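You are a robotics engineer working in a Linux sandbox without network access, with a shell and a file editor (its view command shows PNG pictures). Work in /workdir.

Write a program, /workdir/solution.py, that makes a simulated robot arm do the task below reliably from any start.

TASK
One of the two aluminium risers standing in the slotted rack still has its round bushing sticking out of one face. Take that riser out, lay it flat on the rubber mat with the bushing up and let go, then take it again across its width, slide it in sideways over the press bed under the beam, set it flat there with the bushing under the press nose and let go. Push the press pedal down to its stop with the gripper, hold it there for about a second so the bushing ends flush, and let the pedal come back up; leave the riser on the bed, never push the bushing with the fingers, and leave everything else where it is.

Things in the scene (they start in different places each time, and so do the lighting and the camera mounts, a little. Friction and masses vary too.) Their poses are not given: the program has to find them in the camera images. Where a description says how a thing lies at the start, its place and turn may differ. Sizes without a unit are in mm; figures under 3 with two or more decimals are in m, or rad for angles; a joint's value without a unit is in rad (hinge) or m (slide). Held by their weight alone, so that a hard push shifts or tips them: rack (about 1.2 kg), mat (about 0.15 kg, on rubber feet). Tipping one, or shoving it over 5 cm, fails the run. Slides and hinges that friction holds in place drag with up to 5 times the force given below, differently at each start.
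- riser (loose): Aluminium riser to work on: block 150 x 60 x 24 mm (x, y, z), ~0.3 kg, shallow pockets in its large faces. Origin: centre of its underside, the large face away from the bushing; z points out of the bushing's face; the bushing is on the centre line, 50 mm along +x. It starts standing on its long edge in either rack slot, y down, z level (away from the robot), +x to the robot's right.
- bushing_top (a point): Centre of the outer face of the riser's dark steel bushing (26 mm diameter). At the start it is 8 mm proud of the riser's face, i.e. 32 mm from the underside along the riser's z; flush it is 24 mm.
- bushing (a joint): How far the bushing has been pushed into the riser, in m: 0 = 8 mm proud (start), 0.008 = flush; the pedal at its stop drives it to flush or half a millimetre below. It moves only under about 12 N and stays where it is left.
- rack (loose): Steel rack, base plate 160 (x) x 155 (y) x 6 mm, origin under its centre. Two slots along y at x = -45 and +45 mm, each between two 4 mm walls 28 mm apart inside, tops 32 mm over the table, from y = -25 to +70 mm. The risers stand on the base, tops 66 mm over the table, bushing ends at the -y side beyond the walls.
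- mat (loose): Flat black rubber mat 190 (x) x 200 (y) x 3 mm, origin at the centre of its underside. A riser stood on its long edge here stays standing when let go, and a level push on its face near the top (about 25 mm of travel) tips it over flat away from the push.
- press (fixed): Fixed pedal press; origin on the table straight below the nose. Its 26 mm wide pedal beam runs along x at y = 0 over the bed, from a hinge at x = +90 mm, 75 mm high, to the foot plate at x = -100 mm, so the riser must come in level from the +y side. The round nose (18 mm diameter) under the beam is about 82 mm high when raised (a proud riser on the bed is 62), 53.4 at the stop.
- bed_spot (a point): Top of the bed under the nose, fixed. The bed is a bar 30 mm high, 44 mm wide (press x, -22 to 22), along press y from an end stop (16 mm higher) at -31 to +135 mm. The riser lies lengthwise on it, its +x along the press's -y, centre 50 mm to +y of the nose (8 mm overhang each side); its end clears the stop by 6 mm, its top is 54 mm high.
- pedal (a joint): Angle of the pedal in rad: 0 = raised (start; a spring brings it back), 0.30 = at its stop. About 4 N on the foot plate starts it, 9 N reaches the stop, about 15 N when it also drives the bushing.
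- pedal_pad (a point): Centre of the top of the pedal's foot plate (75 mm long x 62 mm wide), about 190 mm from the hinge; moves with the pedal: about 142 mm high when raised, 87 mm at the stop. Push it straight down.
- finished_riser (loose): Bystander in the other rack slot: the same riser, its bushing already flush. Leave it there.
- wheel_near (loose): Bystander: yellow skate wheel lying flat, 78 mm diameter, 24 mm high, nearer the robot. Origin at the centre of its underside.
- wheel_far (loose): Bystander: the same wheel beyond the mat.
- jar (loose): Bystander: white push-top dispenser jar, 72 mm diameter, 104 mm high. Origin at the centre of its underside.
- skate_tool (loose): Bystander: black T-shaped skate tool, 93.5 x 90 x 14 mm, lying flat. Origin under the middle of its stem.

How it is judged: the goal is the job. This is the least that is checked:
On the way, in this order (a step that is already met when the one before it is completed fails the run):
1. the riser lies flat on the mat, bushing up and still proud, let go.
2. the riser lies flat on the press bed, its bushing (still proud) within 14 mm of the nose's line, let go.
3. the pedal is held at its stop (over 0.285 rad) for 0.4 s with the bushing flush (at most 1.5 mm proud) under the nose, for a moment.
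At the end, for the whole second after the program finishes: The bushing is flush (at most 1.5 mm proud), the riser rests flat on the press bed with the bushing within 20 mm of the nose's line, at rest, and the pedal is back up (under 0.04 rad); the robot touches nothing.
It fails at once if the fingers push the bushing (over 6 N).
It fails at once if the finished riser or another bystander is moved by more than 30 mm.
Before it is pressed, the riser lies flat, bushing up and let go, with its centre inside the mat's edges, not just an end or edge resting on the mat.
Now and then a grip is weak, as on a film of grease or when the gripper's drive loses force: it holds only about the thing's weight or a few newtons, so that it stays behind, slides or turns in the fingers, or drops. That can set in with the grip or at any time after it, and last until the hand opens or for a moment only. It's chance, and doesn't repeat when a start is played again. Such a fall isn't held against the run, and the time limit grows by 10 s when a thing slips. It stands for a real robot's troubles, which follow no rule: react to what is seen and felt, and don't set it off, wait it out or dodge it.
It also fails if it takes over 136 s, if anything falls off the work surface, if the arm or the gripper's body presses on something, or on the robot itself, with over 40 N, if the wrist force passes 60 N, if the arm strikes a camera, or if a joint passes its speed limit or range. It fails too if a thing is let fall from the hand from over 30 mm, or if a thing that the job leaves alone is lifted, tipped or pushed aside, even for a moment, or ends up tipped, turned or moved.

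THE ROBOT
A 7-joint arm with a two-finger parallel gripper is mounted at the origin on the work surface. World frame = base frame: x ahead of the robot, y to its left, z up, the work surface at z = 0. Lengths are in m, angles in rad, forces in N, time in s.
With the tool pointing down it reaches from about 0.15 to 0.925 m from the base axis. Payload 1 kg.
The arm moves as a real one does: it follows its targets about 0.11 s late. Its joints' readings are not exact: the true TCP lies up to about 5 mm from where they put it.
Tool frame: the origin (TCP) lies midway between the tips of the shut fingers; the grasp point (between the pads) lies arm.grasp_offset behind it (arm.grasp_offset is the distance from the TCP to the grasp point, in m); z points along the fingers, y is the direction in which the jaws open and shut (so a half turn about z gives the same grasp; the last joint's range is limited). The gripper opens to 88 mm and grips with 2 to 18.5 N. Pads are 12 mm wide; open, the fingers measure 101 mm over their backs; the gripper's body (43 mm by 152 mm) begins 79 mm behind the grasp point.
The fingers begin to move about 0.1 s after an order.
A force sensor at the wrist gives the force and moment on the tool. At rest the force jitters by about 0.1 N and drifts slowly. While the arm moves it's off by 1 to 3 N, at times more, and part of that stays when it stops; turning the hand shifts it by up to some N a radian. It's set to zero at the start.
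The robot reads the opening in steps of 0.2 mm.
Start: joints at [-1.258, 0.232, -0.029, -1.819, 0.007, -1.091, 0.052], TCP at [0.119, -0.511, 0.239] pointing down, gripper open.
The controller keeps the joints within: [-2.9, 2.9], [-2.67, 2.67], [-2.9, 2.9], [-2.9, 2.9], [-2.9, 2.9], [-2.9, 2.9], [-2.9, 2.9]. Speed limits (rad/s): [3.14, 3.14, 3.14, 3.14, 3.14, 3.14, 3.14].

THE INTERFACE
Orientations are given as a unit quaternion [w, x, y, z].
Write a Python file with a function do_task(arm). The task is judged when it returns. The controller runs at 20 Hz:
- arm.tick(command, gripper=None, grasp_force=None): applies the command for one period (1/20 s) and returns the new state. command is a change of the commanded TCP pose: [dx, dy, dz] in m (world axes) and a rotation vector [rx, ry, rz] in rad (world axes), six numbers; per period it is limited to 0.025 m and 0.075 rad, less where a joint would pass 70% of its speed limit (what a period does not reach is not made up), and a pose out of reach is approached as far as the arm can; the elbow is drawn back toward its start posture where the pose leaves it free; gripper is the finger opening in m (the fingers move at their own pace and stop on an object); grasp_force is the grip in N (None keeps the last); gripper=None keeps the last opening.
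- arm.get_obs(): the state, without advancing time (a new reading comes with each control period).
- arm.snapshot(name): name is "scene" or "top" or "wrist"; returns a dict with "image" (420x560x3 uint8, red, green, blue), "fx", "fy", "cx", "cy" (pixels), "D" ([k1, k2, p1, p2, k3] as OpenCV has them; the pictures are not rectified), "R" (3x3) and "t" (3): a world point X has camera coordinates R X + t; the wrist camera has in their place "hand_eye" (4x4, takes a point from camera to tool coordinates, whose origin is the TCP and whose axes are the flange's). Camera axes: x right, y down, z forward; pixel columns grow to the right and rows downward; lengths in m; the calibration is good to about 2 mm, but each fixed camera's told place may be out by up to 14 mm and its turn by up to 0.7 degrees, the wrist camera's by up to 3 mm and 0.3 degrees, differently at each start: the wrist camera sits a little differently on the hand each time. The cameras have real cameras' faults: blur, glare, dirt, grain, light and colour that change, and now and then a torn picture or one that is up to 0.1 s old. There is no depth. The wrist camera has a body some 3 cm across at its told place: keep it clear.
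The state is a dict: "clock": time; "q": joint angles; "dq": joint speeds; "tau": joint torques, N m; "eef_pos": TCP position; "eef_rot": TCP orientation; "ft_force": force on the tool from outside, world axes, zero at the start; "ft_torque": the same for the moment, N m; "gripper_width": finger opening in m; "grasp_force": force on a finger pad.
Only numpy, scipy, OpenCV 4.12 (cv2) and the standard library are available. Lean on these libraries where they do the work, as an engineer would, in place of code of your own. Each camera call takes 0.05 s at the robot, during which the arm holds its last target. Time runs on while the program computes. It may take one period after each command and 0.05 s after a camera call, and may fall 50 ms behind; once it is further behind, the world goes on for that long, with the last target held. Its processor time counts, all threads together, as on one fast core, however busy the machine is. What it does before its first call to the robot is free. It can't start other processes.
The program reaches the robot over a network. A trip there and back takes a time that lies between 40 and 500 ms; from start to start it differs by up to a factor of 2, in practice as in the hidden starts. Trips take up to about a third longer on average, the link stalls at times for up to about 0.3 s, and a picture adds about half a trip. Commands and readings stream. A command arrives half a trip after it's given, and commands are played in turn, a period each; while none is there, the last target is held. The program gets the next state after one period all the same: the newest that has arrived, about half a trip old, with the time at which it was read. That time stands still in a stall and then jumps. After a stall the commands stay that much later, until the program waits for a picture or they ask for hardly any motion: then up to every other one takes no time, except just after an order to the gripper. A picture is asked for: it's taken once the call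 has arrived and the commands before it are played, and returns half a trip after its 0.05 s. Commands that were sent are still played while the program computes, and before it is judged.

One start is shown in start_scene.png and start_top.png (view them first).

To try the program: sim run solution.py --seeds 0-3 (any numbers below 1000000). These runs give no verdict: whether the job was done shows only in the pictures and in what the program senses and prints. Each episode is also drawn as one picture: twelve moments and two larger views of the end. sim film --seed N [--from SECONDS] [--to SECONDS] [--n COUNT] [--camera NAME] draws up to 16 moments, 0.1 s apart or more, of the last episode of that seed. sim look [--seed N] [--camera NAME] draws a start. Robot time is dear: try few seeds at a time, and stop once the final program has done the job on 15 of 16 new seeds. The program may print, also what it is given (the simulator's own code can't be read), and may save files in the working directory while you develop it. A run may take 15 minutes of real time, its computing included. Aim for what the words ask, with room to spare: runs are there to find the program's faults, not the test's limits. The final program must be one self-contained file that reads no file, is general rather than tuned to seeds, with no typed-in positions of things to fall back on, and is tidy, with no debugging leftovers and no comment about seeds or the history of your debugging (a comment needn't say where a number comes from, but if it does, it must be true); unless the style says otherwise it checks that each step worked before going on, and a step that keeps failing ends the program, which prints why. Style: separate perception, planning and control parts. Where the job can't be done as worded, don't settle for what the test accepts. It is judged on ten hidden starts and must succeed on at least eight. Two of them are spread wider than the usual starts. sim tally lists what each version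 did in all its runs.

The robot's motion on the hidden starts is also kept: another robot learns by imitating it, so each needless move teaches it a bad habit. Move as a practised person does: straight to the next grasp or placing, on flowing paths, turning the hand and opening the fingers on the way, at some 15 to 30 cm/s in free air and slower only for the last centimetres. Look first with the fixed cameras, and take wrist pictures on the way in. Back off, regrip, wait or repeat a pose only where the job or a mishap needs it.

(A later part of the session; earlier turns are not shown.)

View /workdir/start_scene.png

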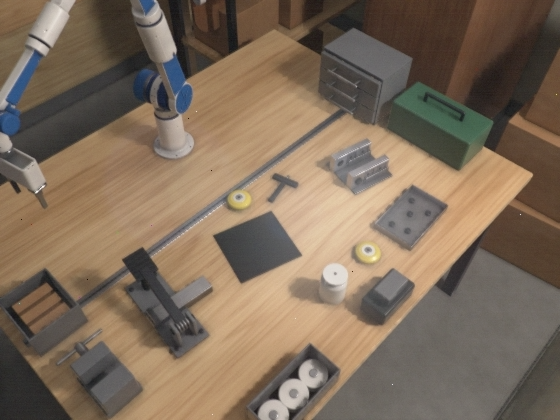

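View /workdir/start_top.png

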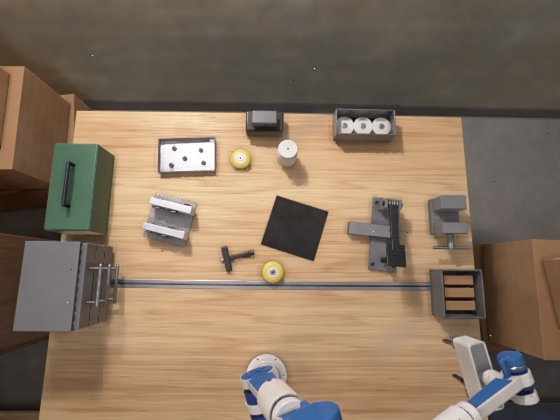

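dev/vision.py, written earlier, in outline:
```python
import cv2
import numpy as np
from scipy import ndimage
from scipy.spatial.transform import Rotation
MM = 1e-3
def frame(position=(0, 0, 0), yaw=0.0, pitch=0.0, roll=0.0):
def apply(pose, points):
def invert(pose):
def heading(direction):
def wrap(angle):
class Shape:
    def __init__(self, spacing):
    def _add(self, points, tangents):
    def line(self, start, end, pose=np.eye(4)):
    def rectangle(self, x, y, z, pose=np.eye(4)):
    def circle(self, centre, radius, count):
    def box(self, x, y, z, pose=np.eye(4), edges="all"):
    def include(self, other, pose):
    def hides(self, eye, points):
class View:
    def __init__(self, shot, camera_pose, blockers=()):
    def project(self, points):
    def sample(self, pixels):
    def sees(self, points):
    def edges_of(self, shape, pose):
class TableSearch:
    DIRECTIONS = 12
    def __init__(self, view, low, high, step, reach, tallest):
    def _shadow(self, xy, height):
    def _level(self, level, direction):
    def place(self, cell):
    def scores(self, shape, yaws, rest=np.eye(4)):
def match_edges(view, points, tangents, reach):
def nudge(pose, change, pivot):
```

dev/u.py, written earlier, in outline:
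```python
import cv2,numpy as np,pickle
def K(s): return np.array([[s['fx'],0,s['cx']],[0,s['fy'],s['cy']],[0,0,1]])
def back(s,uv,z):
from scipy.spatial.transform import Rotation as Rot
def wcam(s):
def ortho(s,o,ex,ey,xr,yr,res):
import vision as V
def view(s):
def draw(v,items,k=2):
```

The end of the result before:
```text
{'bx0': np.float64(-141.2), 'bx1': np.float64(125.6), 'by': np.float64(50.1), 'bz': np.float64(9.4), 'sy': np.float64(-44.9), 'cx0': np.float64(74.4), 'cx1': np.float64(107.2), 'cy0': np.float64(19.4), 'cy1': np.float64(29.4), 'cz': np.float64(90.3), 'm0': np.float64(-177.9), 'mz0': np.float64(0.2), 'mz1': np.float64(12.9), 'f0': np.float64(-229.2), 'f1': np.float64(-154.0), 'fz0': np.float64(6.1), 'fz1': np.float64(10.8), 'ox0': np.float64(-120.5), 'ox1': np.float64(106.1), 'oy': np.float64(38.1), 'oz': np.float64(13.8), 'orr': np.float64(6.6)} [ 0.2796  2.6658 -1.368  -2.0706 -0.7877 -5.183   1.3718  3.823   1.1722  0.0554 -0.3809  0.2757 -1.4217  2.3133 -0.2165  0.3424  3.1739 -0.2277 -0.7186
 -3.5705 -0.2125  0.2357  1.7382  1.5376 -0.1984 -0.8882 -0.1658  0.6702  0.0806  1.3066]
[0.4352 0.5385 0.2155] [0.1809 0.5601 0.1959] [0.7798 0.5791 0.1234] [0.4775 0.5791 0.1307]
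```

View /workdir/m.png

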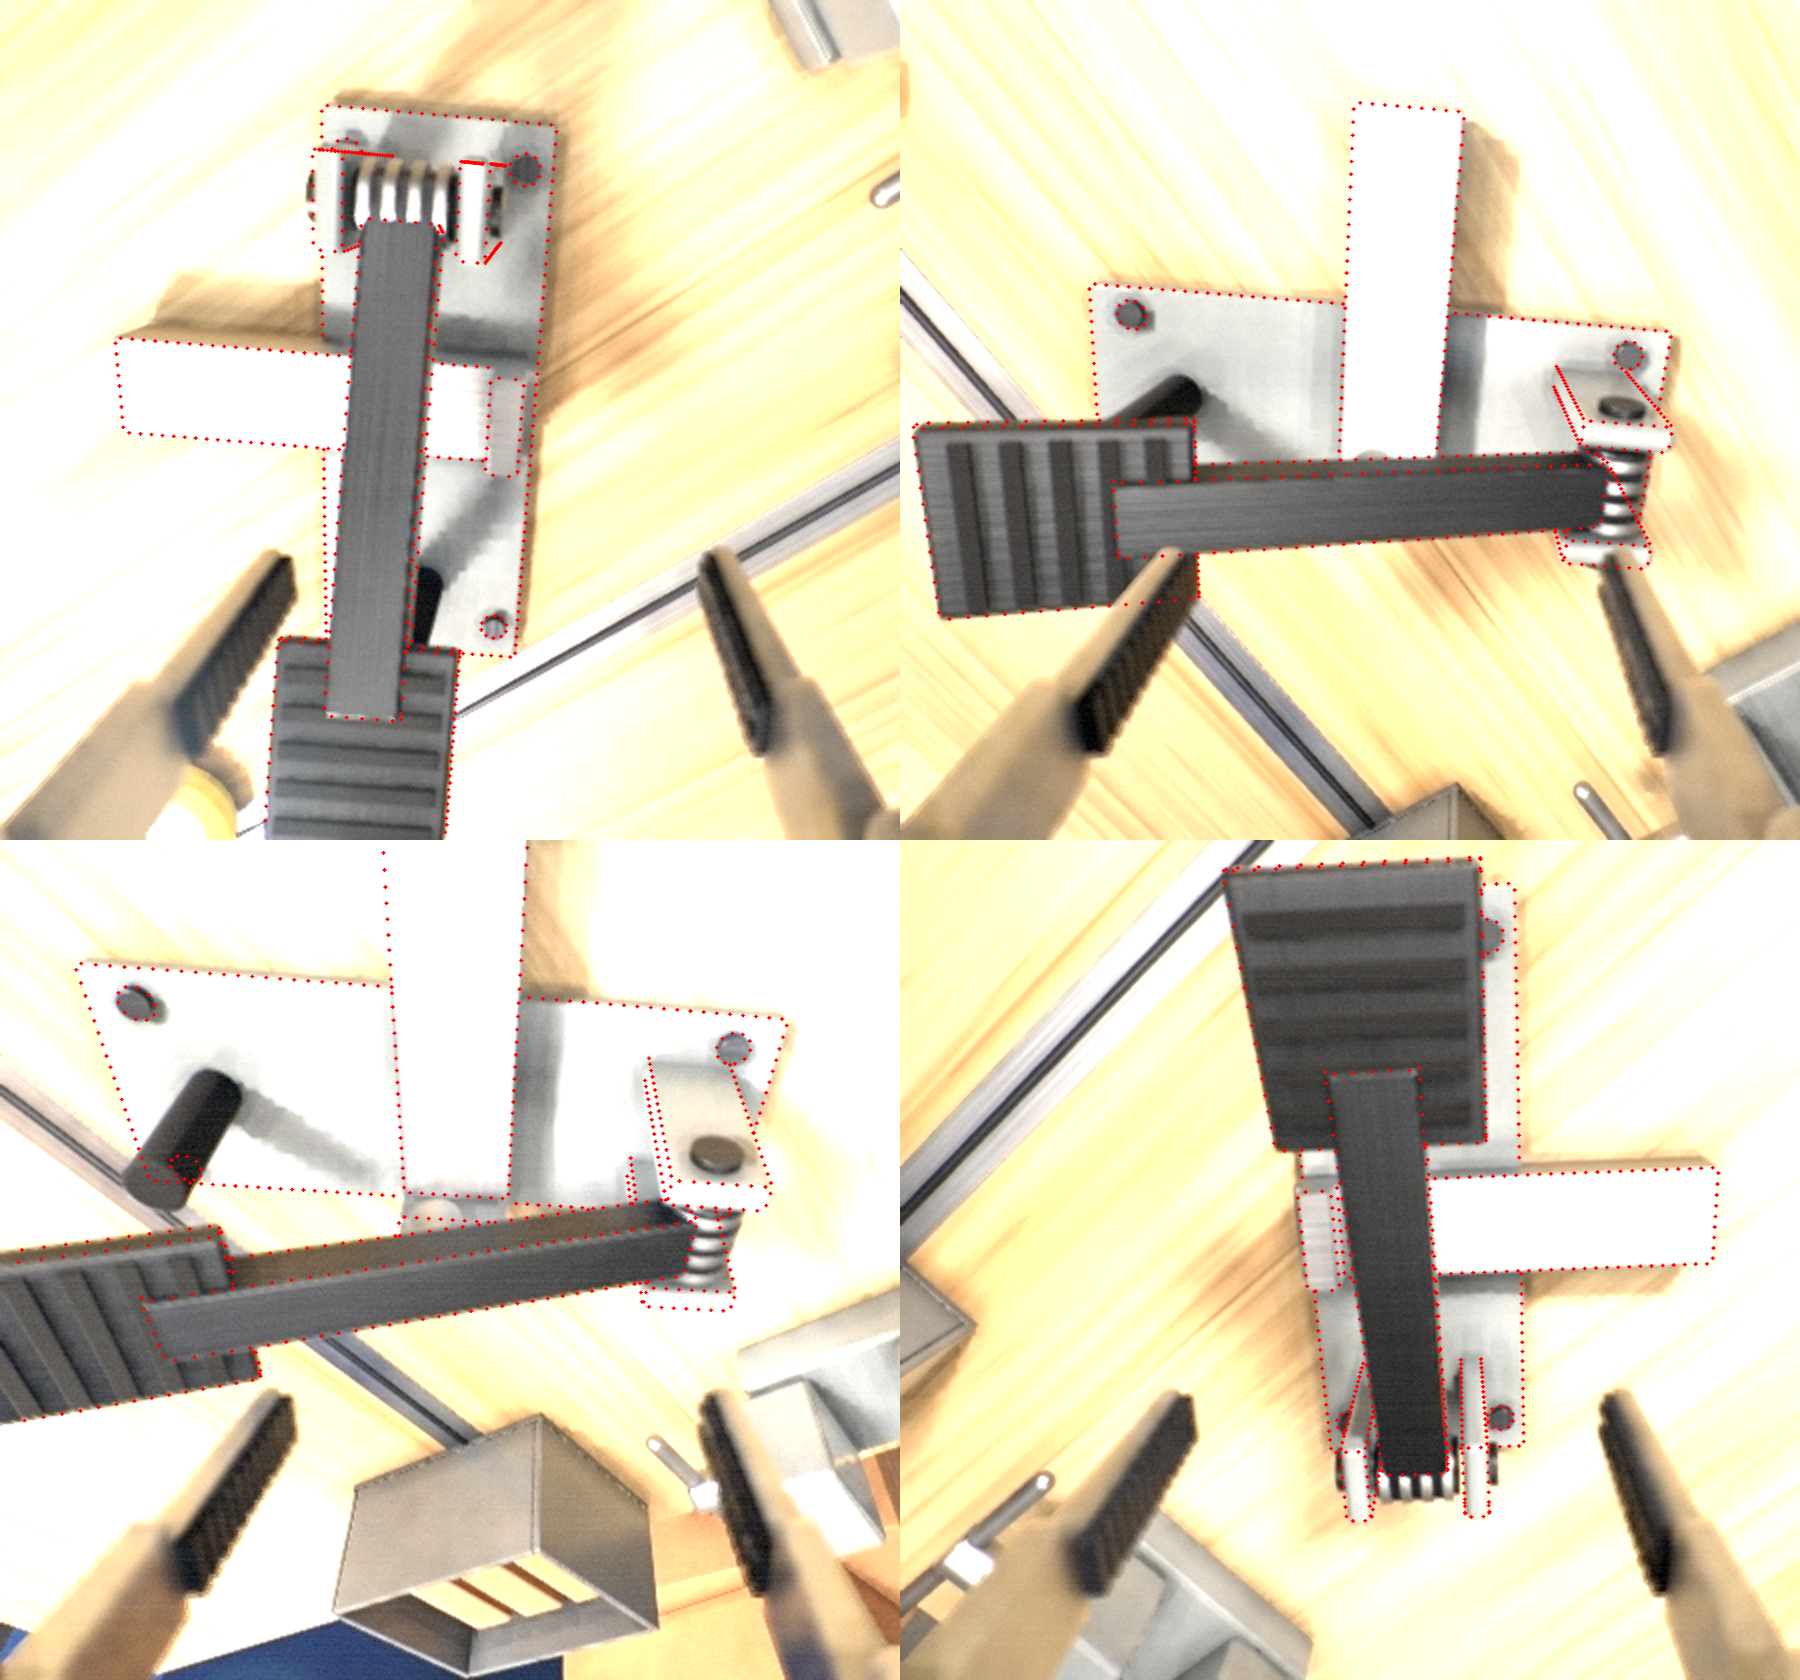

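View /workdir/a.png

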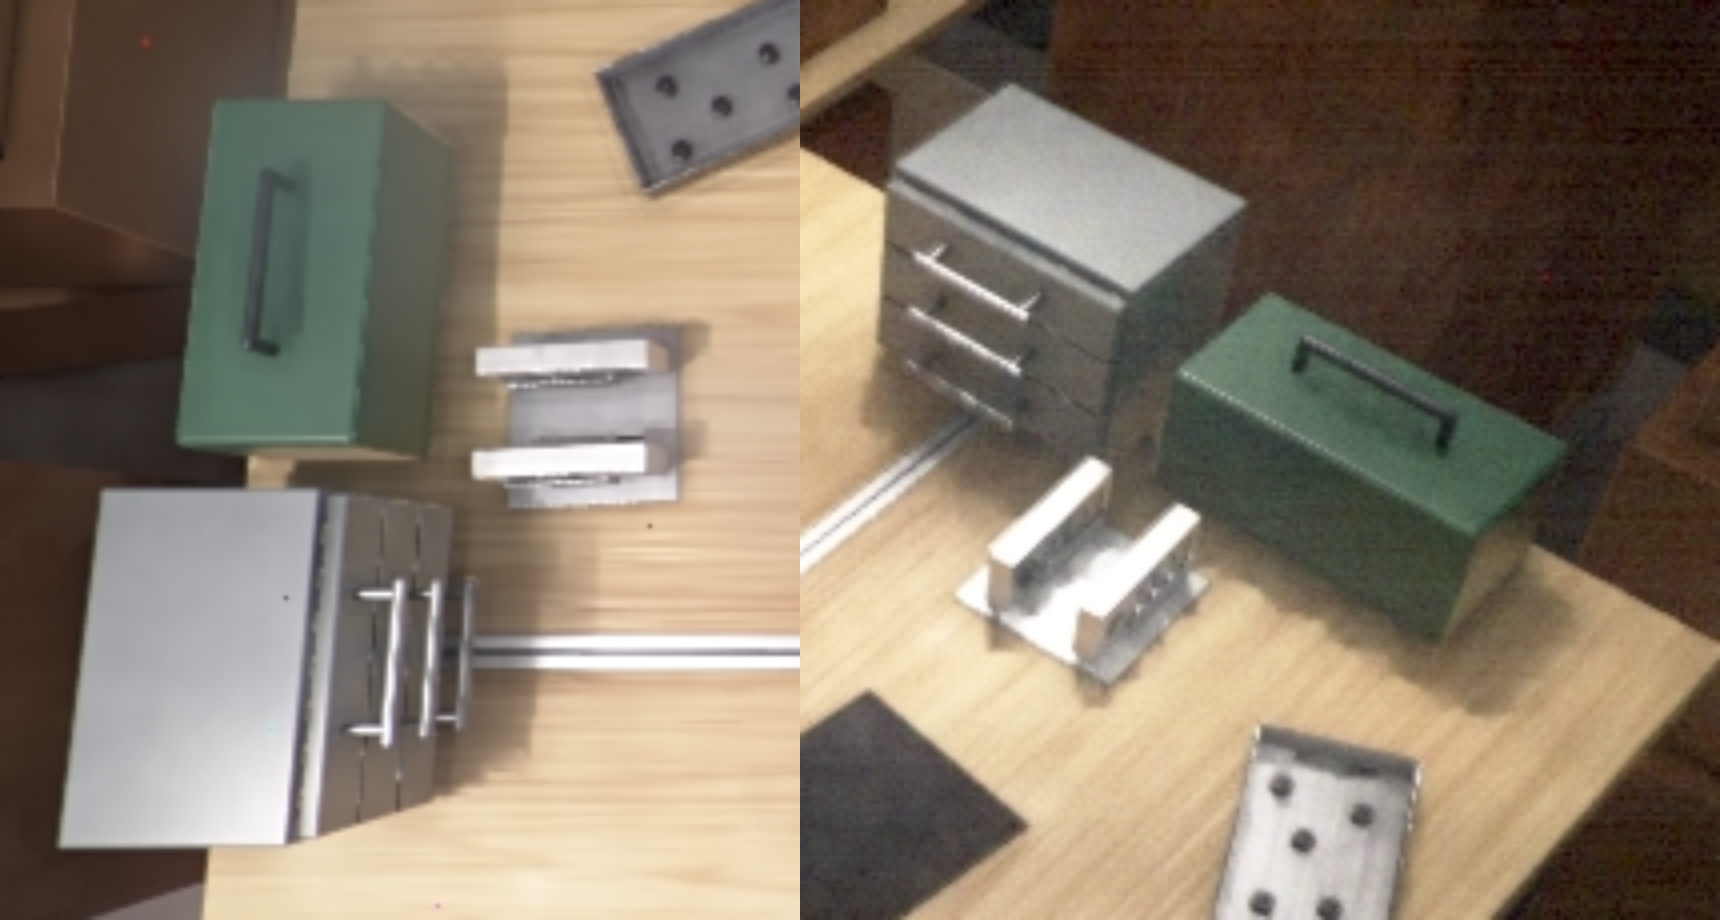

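```bash
cd /workdir; cat > dev/models.py <<'E'
from vision import *

STANDING = frame((-12 * MM, 0, 30 * MM), -np.pi / 2, 0, -np.pi / 2)


def riser_shape(spacing, details=True, proud=0):
    shape = Shape(spacing)
    shape.box((-75, 75), (-30, 30), (0, 24))
    if details:
        for face in (0, 24):
            for pocket in ((-66, -26), (-16, 24)):
                shape.rectangle(pocket, (-20, 20), face)
            shape.circle((50, 0, face + (proud if face else 0)), 13, int(120 / spacing))
    return shape


def rack_shape(spacing, risers=True):
    shape = Shape(spacing)
    shape.box((-80, 80), (-77.5, 77.5), (0, 6), edges="top")
    for slot in (-45, 45):
        for wall in (slot - 18, slot + 14):
            shape.box((wall, wall + 4), (-25, 70), (6, 32), edges="none")
        if risers:
            shape.include(riser_shape(spacing, False), frame((slot * MM, 0, 6 * MM)) @ STANDING)
    return shape


def mat_shape(spacing):
    shape = Shape(spacing)
    shape.box((-95, 95), (-100, 100), (0, 3), edges="top")
    return shape


def press_shape(spacing):
    shape = Shape(spacing)
    shape.box((-140, 125), (-50, 50), (0, 10), edges="top")
    shape.box((-22, 22), (-31, 135), (0, 30), edges="top")
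    shape.box((-22, 22), (-45, -31), (10, 46), edges="top")
    for cheek in ((20, 29), (-29, -20)):
        shape.box((74, 106), cheek, (10, 90), edges="top")
    shape.box((-108, -92), (-8, 8), (10, 75), edges="none")
    pedal = frame((0.090, 0, 0.075), pitch=0.30)
    shape.box((-177, -8), (-13, 13), (0, 13), pedal)
    shape.box((-228, -153), (-31, 31), (5, 11), pedal)
    if spacing < 10:
        for x in (-120, 106):
            for y in (-38, 38):
                shape.circle((x, y, 14), 6.5, 10)
    return shape
E
cat > dev/t1.py <<'E'
from u import *
from models import *
import time
F,D,L=pickle.load(open('data/p1.pkl','rb')); D=[wcam(d) for d in D]
print(STANDING)
rk=rack_shape(5); I=[];O=[]
for i in (8,9,10,11):
    v=view(D[i]); t=time.time()
    S=TableSearch(v,(.48,.40),(.57,.49),.002,.13,.07); yaws=np.radians(np.arange(-8,8.1,2)); vol=S.scores(rack_shape(10),yaws)
    k=np.unravel_index(vol.argmax(),vol.shape); P=frame((*S.place(k[1:]),0),yaws[k[0]]); t1=time.time()-t
    P2,q=refine(v,rk,P,[.005,.005,.004,.004,.004,.04]); print(P[:3,3],vol.max(),P2[:3,3],heading(P2[:3,0]),q,t1,time.time()-t)
    it=[]
    for sl in(-.045,.045):
        R0=P2@frame((sl,0,.006))@STANDING; R,q=refine(v,riser_shape(4,False),R0,[.002,.005,.0005,.002,.002,.02]); print('  ',(invert(P2)@R)[:3,3],q); it.append((riser_shape(4),R))
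        if (i,sl)in((11,.045),(9,-.045)): O.append(ortho(D[i],apply(R,[0,0,.024]),R[:3,0],R[:3,1],(-.09,.09),(-.04,.04),.0002))
    I.append(draw(v,[(rack_shape(5,False),P2)]+it)[:,:900])
cv2.imwrite('m.png',tile(I,2));cv2.imwrite('a.png',tile(O,1))
E
python3 dev/t1.py
```

View /workdir/m.png

View /workdir/a.png

```text
[[ 0.     0.     1.    -0.012]
 [-1.     0.     0.     0.   ]
 [ 0.    -1.     0.     0.03 ]
 [ 0.     0.     0.     1.   ]]
[0.508 0.434 0.   ] 0.36955494 [ 0.5062  0.4332 -0.0017] 0.056882780233088646 0.36584246918787977 0.018429994583129883 0.024668455123901367
   [-0.0571 -0.      0.0359] 0.3159692253706269
   [0.0331 0.0003 0.036 ] 0.284827731567034
[0.508 0.434 0.   ] 0.31872025 [ 0.5071  0.4332 -0.0013] 0.03790263608569016 0.2635119421918559 0.018728256225585938 0.02447652816772461
   [-0.0581  0.0003  0.036 ] 0.282064369597506
   [0.0335 0.0028 0.036 ] 0.27380431962205865
[0.508 0.432 0.   ] 0.33534873 [ 0.5072  0.4325 -0.002 ] 0.05724530932460179 0.28194388001156045 0.01765608787536621 0.024242162704467773
   [-0.0576 -0.0022  0.036 ] 0.20601239924660347
   [0.0332 0.0035 0.0359] 0.30130512850663116
[0.506 0.442 0.   ] 0.41216007 [ 0.5049  0.4421 -0.0004] 0.04979215783667365 0.46504182736480515 0.017724275588989258 0.023067712783813477
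   [-0.0567  0.0004  0.036 ] 0.32641085993046276
   [ 0.0326 -0.0004  0.036 ] 0.4508599226211247
```

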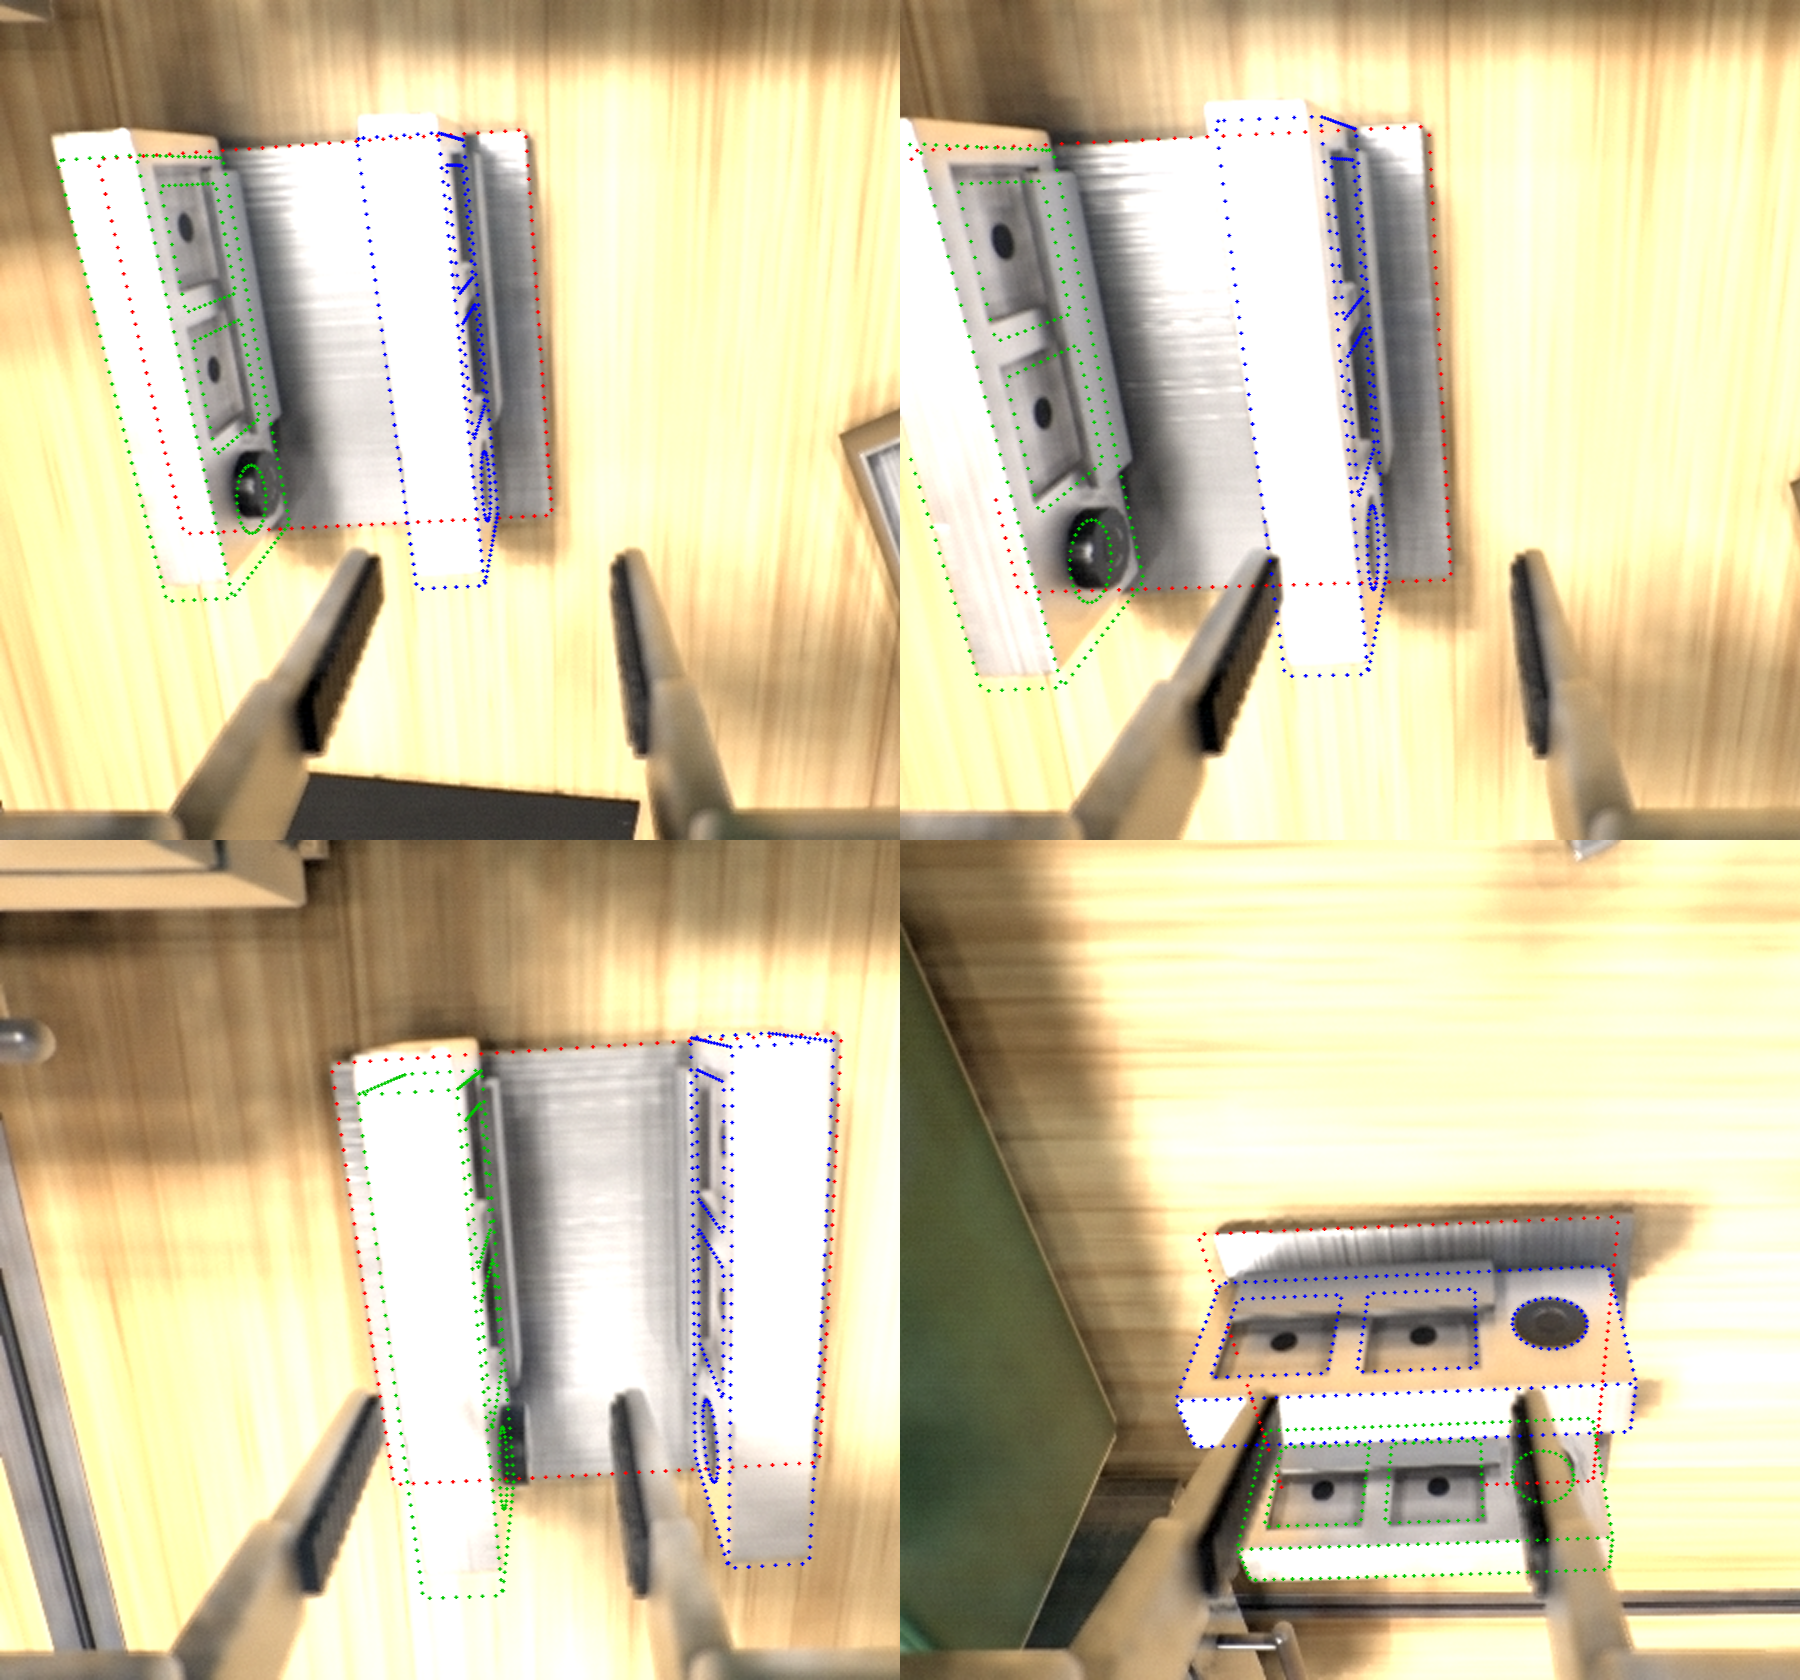

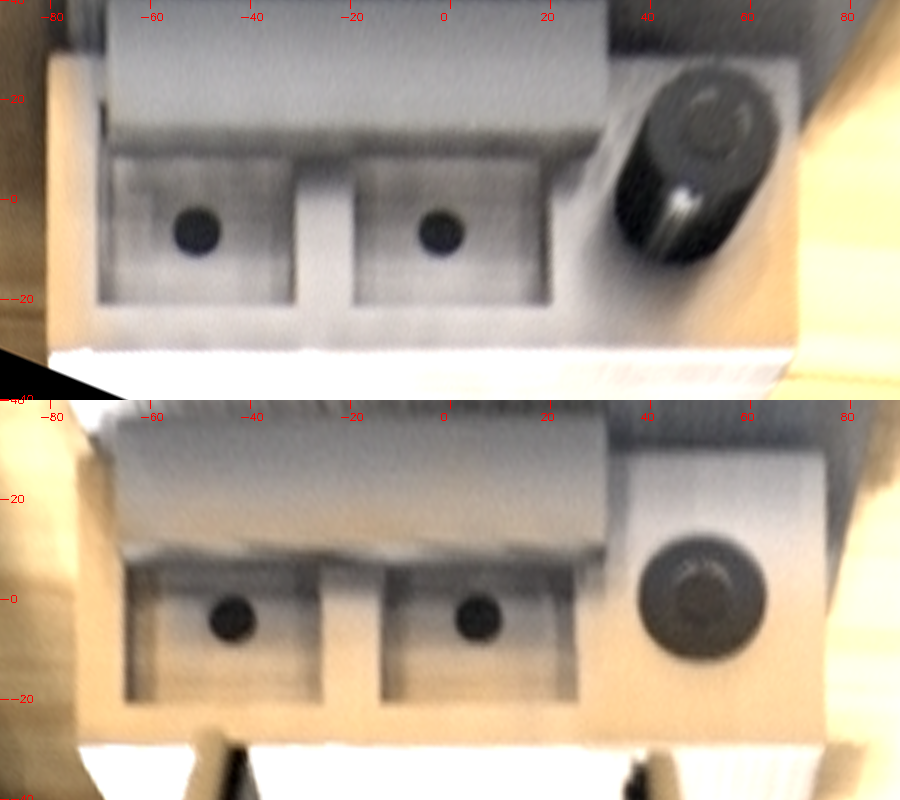

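```bash
cd /workdir; python3 - <<'E'
s=open('dev/models.py').read()
s=s.replace("""((-66, -26), (-16, 24)):
                shape.rectangle(pocket, (-20, 20), face)
""","""((-65, -26), (-14, 25)):
                shape.rectangle(pocket, (-21, 21), face)
                shape.circle((np.mean(pocket), 0, abs(face - 3)), 4.7, int(50 / spacing))
""").replace("frame((slot * MM, 0, 6 * MM))","frame((slot * MM, 5 * MM, 6 * MM))")
open('dev/models.py','w').write(s)
E
cat > dev/align.py <<'E'
from u import *
F,_,_=pickle.load(open('data/p1.pkl','rb')); out={}
sift=cv2.SIFT_create(contrastThreshold=.015); cl=cv2.createCLAHE(3,(6,6))
def kp(im): return sift.detectAndCompute(cl.apply(cv2.cvtColor(cv2.GaussianBlur(im,(0,0),.7),6)),None)
for c in('top','scene'):
    k0,d0=kp(cv2.imread(f'looks/{c}_0.png'))
    for s in range(40):
        im=cv2.imread(f'looks/{c}_{s}.png'); k,d=kp(im)
        m=[a for a,b in cv2.BFMatcher().knnMatch(d0,d,2) if a.distance<.85*b.distance and 0<=np.linalg.norm(np.subtract(k0[a.queryIdx].pt,k[a.trainIdx].pt))<45]
        A=np.array([k0[a.queryIdx].pt for a in m]);B=np.array([k[a.trainIdx].pt for a in m])
        H,inl=cv2.estimateAffinePartial2D(A,B,ransacReprojThreshold=2.5); inl=inl[:,0]>0
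        n=lambda P:(lambda x:x/np.linalg.norm(x,axis=1,keepdims=True))(np.c_[P,np.ones(len(P))]@np.linalg.inv(K(F[c])).T)
        r=Rot.align_vectors(n(B[inl]),n(A[inl]))[0].as_matrix()
        out[s,c]={**F[c],'image':im[...,::-1].copy(),'R':r@F[c]['R'],'t':r@F[c]['t']}
        print(inl.sum(),end=' ')
pickle.dump(out,open('data/looks.pkl','wb'))
E
python3 dev/align.py
cat > dev/t2.py <<'E'
from u import *
from models import *
import time
LK=pickle.load(open('data/looks.pkl','rb')); I=[]
SH=dict(rack=rack_shape(16),mat=mat_shape(20),press=press_shape(16))
yaws=np.radians(np.arange(-55,56,5))
for s in range(40):
    t=time.process_time()
    vs=[view(LK[s,c]) for c in('top','scene')]; Ss=[TableSearch(v,(.25,-.6),(.75,.6),.005,.18,.16) for v in vs]; it=[[],[]]; msg=''
    for n,sh in SH.items():
        vol=[S.scores(sh,yaws) for S in Ss]
        tot=sum(ndimage.maximum_filter(v,(3,9,9)) for v in vol)
        sc=tot+.5*np.maximum(*vol)
        k=np.unravel_index(sc.argmax(),sc.shape); far=np.ones(tot.shape[1:],bool); far[max(k[1]-16,0):k[1]+17,max(k[2]-16,0):k[2]+17]=0
        P=[]
        for j,v in enumerate(vol):
            lo=np.maximum(np.array(k)-(1,8,8),0); w=v[lo[0]:k[0]+2,lo[1]:k[1]+9,lo[2]:k[2]+9]; kk=np.array(np.unravel_index(w.argmax(),w.shape))+lo
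            P.append(frame((*Ss[0].place(kk[1:]),0),yaws[kk[0]])); it[j].append((sh,P[-1])); msg+=f' {w.max():.2f}'
        msg+=f' {n} {tot[k]:.2f}/{tot[:,far].max():.2f} ({P[0][0,3]:.2f},{P[0][1,3]:.2f},{np.degrees(yaws[k[0]]):3.0f}) d{np.round((P[1]-P[0])[:2,3]*1000)}|'
    print(s,msg,round(time.process_time()-t,2))
    I.append(draw(vs[0],it[0],1)[110:330,90:450])
cv2.imwrite('m.png',tile(I,5))
E
python3 dev/t2.py
```

View /workdir/m.png

```text
1230 51 42 38 24 68 29 26 18 86 39 10 16 44 8 12 9 70 20 16 12 21 34 18 37 6 26 18 11 38 20 8 60 32 17 25 11 71 13 10 3994 40 57 30 28 68 36 13 19 84 70 37 24 50 8 15 18 90 24 19 26 20 27 22 33 13 43 7 10 37 10 38 54 69 14 22 6 67 10 14 0  0.49 0.36 rack 0.78/0.55 (0.53,0.43,  0) d[-30.  20.]| 0.53 0.57 mat 1.10/0.57 (0.54,0.11, -5) d[-25.  10.]| 0.41 0.32 press 0.73/0.38 (0.46,-0.38,-40) d[-25.  10.]| 0.48
1  0.38 0.40 rack 0.76/0.57 (0.51,0.35,-10) d[-20.  40.]| 0.62 0.68 mat 1.29/0.67 (0.46,0.10, 25) d[-20.  25.]| 0.39 0.39 press 0.78/0.42 (0.49,-0.20,  5) d[-15.  15.]| 0.33
2  0.35 0.35 rack 0.67/0.62 (0.49,0.32,-25) d[-20.  35.]| 0.65 0.69 mat 1.34/0.65 (0.46,-0.07, -5) d[-15.  20.]| 0.33 0.39 press 0.72/0.41 (0.47,-0.41,-20) d[-20.  10.]| 0.3
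3  0.34 0.32 rack 0.66/0.62 (0.58,0.21,-10) d[-25.  15.]| 0.66 0.77 mat 1.43/0.67 (0.62,-0.03, 15) d[-20.  10.]| 0.39 0.39 press 0.78/0.41 (0.48,-0.31, -5) d[-20.   0.]| 0.3
4  0.42 0.40 rack 0.82/0.58 (0.46,0.40, 20) d[-25.  40.]| 0.69 0.73 mat 1.42/0.57 (0.65,0.05, 10) d[-15.  25.]| 0.44 0.44 press 0.88/0.43 (0.56,-0.25,-30) d[-20.  10.]| 0.3
5  0.30 0.36 rack 0.66/0.62 (0.49,0.29,-25) d[-25.  35.]| 0.71 0.65 mat 1.36/0.71 (0.66,-0.02, 20) d[-20.  20.]| 0.44 0.39 press 0.83/0.44 (0.54,-0.23,  5) d[-20.  20.]| 0.3
6  0.37 0.32 rack 0.69/0.61 (0.49,0.37,  0) d[-20.  30.]| 0.63 0.63 mat 1.26/0.58 (0.45,0.05, 25) d[-20.  25.]| 0.37 0.42 press 0.77/0.40 (0.56,-0.35, -5) d[-25.  15.]| 0.3
7  0.47 0.42 rack 0.88/0.62 (0.53,0.23, 15) d[-25.  25.]| 0.62 0.66 mat 1.28/0.71 (0.53,-0.02, -5) d[-15.  20.]| 0.42 0.46 press 0.88/0.41 (0.53,-0.32,-30) d[-20.  15.]| 0.29
8  0.42 0.35 rack 0.75/0.58 (0.54,0.23,-10) d[-25.  25.]| 0.68 0.77 mat 1.45/0.63 (0.58,0.01,-15) d[-20.  20.]| 0.36 0.40 press 0.76/0.41 (0.56,-0.25, 20) d[-15.  15.]| 0.3
9  0.25 0.32 rack 0.57/0.51 (0.60,0.29, -5) d[-20.  30.]| 0.59 0.71 mat 1.30/0.69 (0.59,0.04,-10) d[-15.  20.]| 0.31 0.40 press 0.71/0.38 (0.53,-0.26, 20) d[-15.  10.]| 0.31
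10  0.43 0.39 rack 0.80/0.59 (0.52,0.27, 10) d[-30.  25.]| 0.63 0.64 mat 1.27/0.65 (0.56,-0.03,  5) d[-20.  10.]| 0.40 0.37 press 0.77/0.42 (0.60,-0.32,-25) d[-20.   0.]| 0.3
11  0.39 0.36 rack 0.75/0.61 (0.59,0.38,-20) d[-20.  45.]| 0.66 0.77 mat 1.43/0.59 (0.46,-0.04, 15) d[-25.  15.]| 0.35 0.38 press 0.72/0.40 (0.48,-0.34,-40) d[-15.  -5.]| 0.31
12  0.46 0.32 rack 0.74/0.60 (0.57,0.31, -5) d[-30.  20.]| 0.72 0.75 mat 1.46/0.66 (0.57,0.04, 15) d[-25.  15.]| 0.39 0.39 press 0.78/0.44 (0.51,-0.33,  5) d[-20.  10.]| 0.3
13  0.30 0.36 rack 0.63/0.59 (0.41,0.36,  5) d[-30.  30.]| 0.61 0.66 mat 1.27/0.78 (0.47,0.04,  0) d[-20.  20.]| 0.41 0.41 press 0.82/0.41 (0.55,-0.27,  0) d[-25.  10.]| 0.3
14  0.41 0.30 rack 0.70/0.57 (0.55,0.26, 10) d[-15.  30.]| 0.68 0.70 mat 1.38/0.59 (0.62,0.00,-15) d[-10.  25.]| 0.32 0.34 press 0.66/0.36 (0.53,-0.43, 15) d[-20.  20.]| 0.31
15  0.46 0.35 rack 0.79/0.61 (0.55,0.30,  0) d[-30.  45.]| 0.66 0.74 mat 1.35/0.73 (0.49,0.02, 20) d[-20.  35.]| 0.34 0.40 press 0.74/0.43 (0.55,-0.32,  5) d[-15.  20.]| 0.3
16  0.35 0.37 rack 0.72/0.56 (0.41,0.36, 20) d[-30.  45.]| 0.66 0.71 mat 1.32/0.64 (0.58,0.09, 20) d[-25.  35.]| 0.37 0.30 press 0.67/0.34 (0.48,-0.20, 10) d[-25.  25.]| 0.3
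17  0.30 0.28 rack 0.58/0.51 (0.43,0.27, 10) d[  5. -20.]| 0.64 0.62 mat 1.26/0.54 (0.63,-0.01,-10) d[-25.  15.]| 0.40 0.38 press 0.78/0.44 (0.47,-0.40,-35) d[-20.   5.]| 0.3
18  0.36 0.36 rack 0.71/0.58 (0.59,0.34,-10) d[-15.  50.]| 0.65 0.69 mat 1.34/0.59 (0.46,-0.11,-35) d[-20.  30.]| 0.40 0.38 press 0.78/0.39 (0.53,-0.34,-15) d[-20.  15.]| 0.3
19  0.43 0.37 rack 0.80/0.70 (0.40,0.32,-10) d[-25.  15.]| 0.68 0.74 mat 1.41/0.68 (0.56,0.07,-10) d[-20.  10.]| 0.42 0.36 press 0.78/0.41 (0.46,-0.24,  5) d[-20.   5.]| 0.29
20  0.43 0.39 rack 0.82/0.58 (0.62,0.21,  5) d[-15.  20.]| 0.68 0.71 mat 1.38/0.58 (0.52,-0.08,-25) d[-15.  15.]| 0.39 0.38 press 0.76/0.43 (0.44,-0.36, -5) d[-20.  10.]| 0.3
21  0.46 0.42 rack 0.88/0.60 (0.55,0.32,  0) d[-30.  20.]| 0.75 0.75 mat 1.50/0.79 (0.51,0.05,-15) d[-20.  15.]| 0.33 0.29 press 0.63/0.38 (0.48,-0.29,-25) d[-20.  15.]| 0.29
22  0.42 0.41 rack 0.82/0.59 (0.46,0.39, 25) d[-30.  25.]| 0.70 0.67 mat 1.38/0.62 (0.65,-0.02, -5) d[-20.  10.]| 0.35 0.37 press 0.72/0.39 (0.52,-0.32, 10) d[-20.  10.]| 0.3
23  0.46 0.38 rack 0.84/0.66 (0.50,0.22,-20) d[-20.  40.]| 0.68 0.80 mat 1.40/0.68 (0.57,-0.02,-15) d[-15.  35.]| 0.28 0.36 press 0.64/0.42 (0.55,-0.33,  5) d[-15.  15.]| 0.3
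24  0.43 0.35 rack 0.78/0.57 (0.46,0.41, 10) d[-25.  20.]| 0.72 0.72 mat 1.44/0.59 (0.46,0.06, 20) d[-20.  20.]| 0.36 0.42 press 0.77/0.41 (0.49,-0.36,-25) d[-25.   5.]| 0.31
25  0.39 0.39 rack 0.78/0.54 (0.56,0.21,-10) d[-15.  40.]| 0.59 0.72 mat 1.31/0.67 (0.54,-0.02, 10) d[-15.  30.]| 0.31 0.43 press 0.74/0.37 (0.58,-0.28,-15) d[-15.  20.]| 0.31
26  0.41 0.34 rack 0.75/0.69 (0.48,0.36,  5) d[-15.  35.]| 0.68 0.75 mat 1.43/0.64 (0.54,0.03, 20) d[-20.  30.]| 0.41 0.40 press 0.82/0.41 (0.51,-0.28, 15) d[-20.  20.]| 0.3
27  0.48 0.36 rack 0.79/0.58 (0.47,0.24,-35) d[-25.  25.]| 0.64 0.71 mat 1.36/0.64 (0.50,-0.01, -5) d[-20.  20.]| 0.37 0.38 press 0.74/0.44 (0.60,-0.22,-20) d[-15.   5.]| 0.3
28  0.44 0.33 rack 0.76/0.66 (0.57,0.35, 30) d[ 5. 40.]| 0.73 0.74 mat 1.42/0.62 (0.65,0.10, 35) d[-5. 50.]| 0.31 0.37 press 0.68/0.39 (0.50,-0.24,  5) d[-15.  25.]| 0.3
29  0.38 0.39 rack 0.77/0.58 (0.51,0.31, 15) d[-25.  10.]| 0.72 0.65 mat 1.37/0.56 (0.55,0.03,-20) d[-20.  15.]| 0.37 0.28 press 0.65/0.38 (0.44,-0.39,-40) d[-20.   5.]| 0.31
30  0.43 0.37 rack 0.79/0.69 (0.49,0.25,  0) d[-25.  25.]| 0.63 0.66 mat 1.30/0.63 (0.64,0.02,-20) d[-20.  15.]| 0.44 0.35 press 0.79/0.38 (0.51,-0.21, 25) d[-20.  10.]| 0.32
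31  0.35 0.38 rack 0.68/0.53 (0.45,0.38, 20) d[-35.  25.]| 0.59 0.69 mat 1.24/0.57 (0.48,-0.02,-20) d[-30.  15.]| 0.31 0.40 press 0.71/0.37 (0.59,-0.31, 15) d[-15.   5.]| 0.31
32  0.46 0.47 rack 0.93/0.60 (0.56,0.28,  0) d[-25.  25.]| 0.68 0.69 mat 1.38/0.64 (0.67,-0.02, 15) d[-25.  15.]| 0.39 0.40 press 0.79/0.41 (0.52,-0.23,-10) d[-20.  10.]| 0.33
33  0.44 0.39 rack 0.83/0.57 (0.54,0.33, 10) d[-30.  20.]| 0.75 0.66 mat 1.35/0.69 (0.67,0.09,  0) d[-35.  15.]| 0.42 0.44 press 0.86/0.47 (0.50,-0.25,-10) d[-30.  10.]| 0.34
34  0.48 0.37 rack 0.84/0.65 (0.53,0.23,-10) d[-20.  45.]| 0.65 0.68 mat 1.33/0.67 (0.54,0.01, -5) d[-15.  30.]| 0.32 0.38 press 0.70/0.39 (0.48,-0.25,-10) d[-15.  20.]| 0.33
35  0.47 0.39 rack 0.85/0.66 (0.55,0.18,-15) d[-30.  10.]| 0.76 0.79 mat 1.52/0.66 (0.58,-0.06,-15) d[-25.   5.]| 0.39 0.45 press 0.84/0.48 (0.48,-0.36,  0) d[-30.   5.]| 0.32
36  0.51 0.42 rack 0.93/0.63 (0.55,0.23,  0) d[-35.  30.]| 0.63 0.66 mat 1.27/0.68 (0.60,-0.03,-10) d[-25.  30.]| 0.36 0.38 press 0.73/0.43 (0.56,-0.31, 15) d[-25.  20.]| 0.32
37  0.16 0.44 rack 0.58/0.53 (0.40,0.27,  5) d[-30.  20.]| 0.68 0.64 mat 1.32/0.61 (0.62,0.04,-15) d[-20.  20.]| 0.38 0.39 press 0.76/0.44 (0.49,-0.25,-10) d[-25.  10.]| 0.33
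38  0.43 0.42 rack 0.85/0.59 (0.60,0.15,-30) d[-20.  40.]| 0.67 0.70 mat 1.37/0.63 (0.45,-0.04,-25) d[-15.  25.]| 0.34 0.38 press 0.72/0.40 (0.48,-0.42,-15) d[-5. 10.]| 0.32
39  0.44 0.34 rack 0.77/0.57 (0.62,0.21,-40) d[-15.  35.]| 0.61 0.69 mat 1.30/0.67 (0.47,0.02, 25) d[-15.  25.]| 0.32 0.41 press 0.73/0.39 (0.57,-0.24,  0) d[-15.  20.]| 0.32
```

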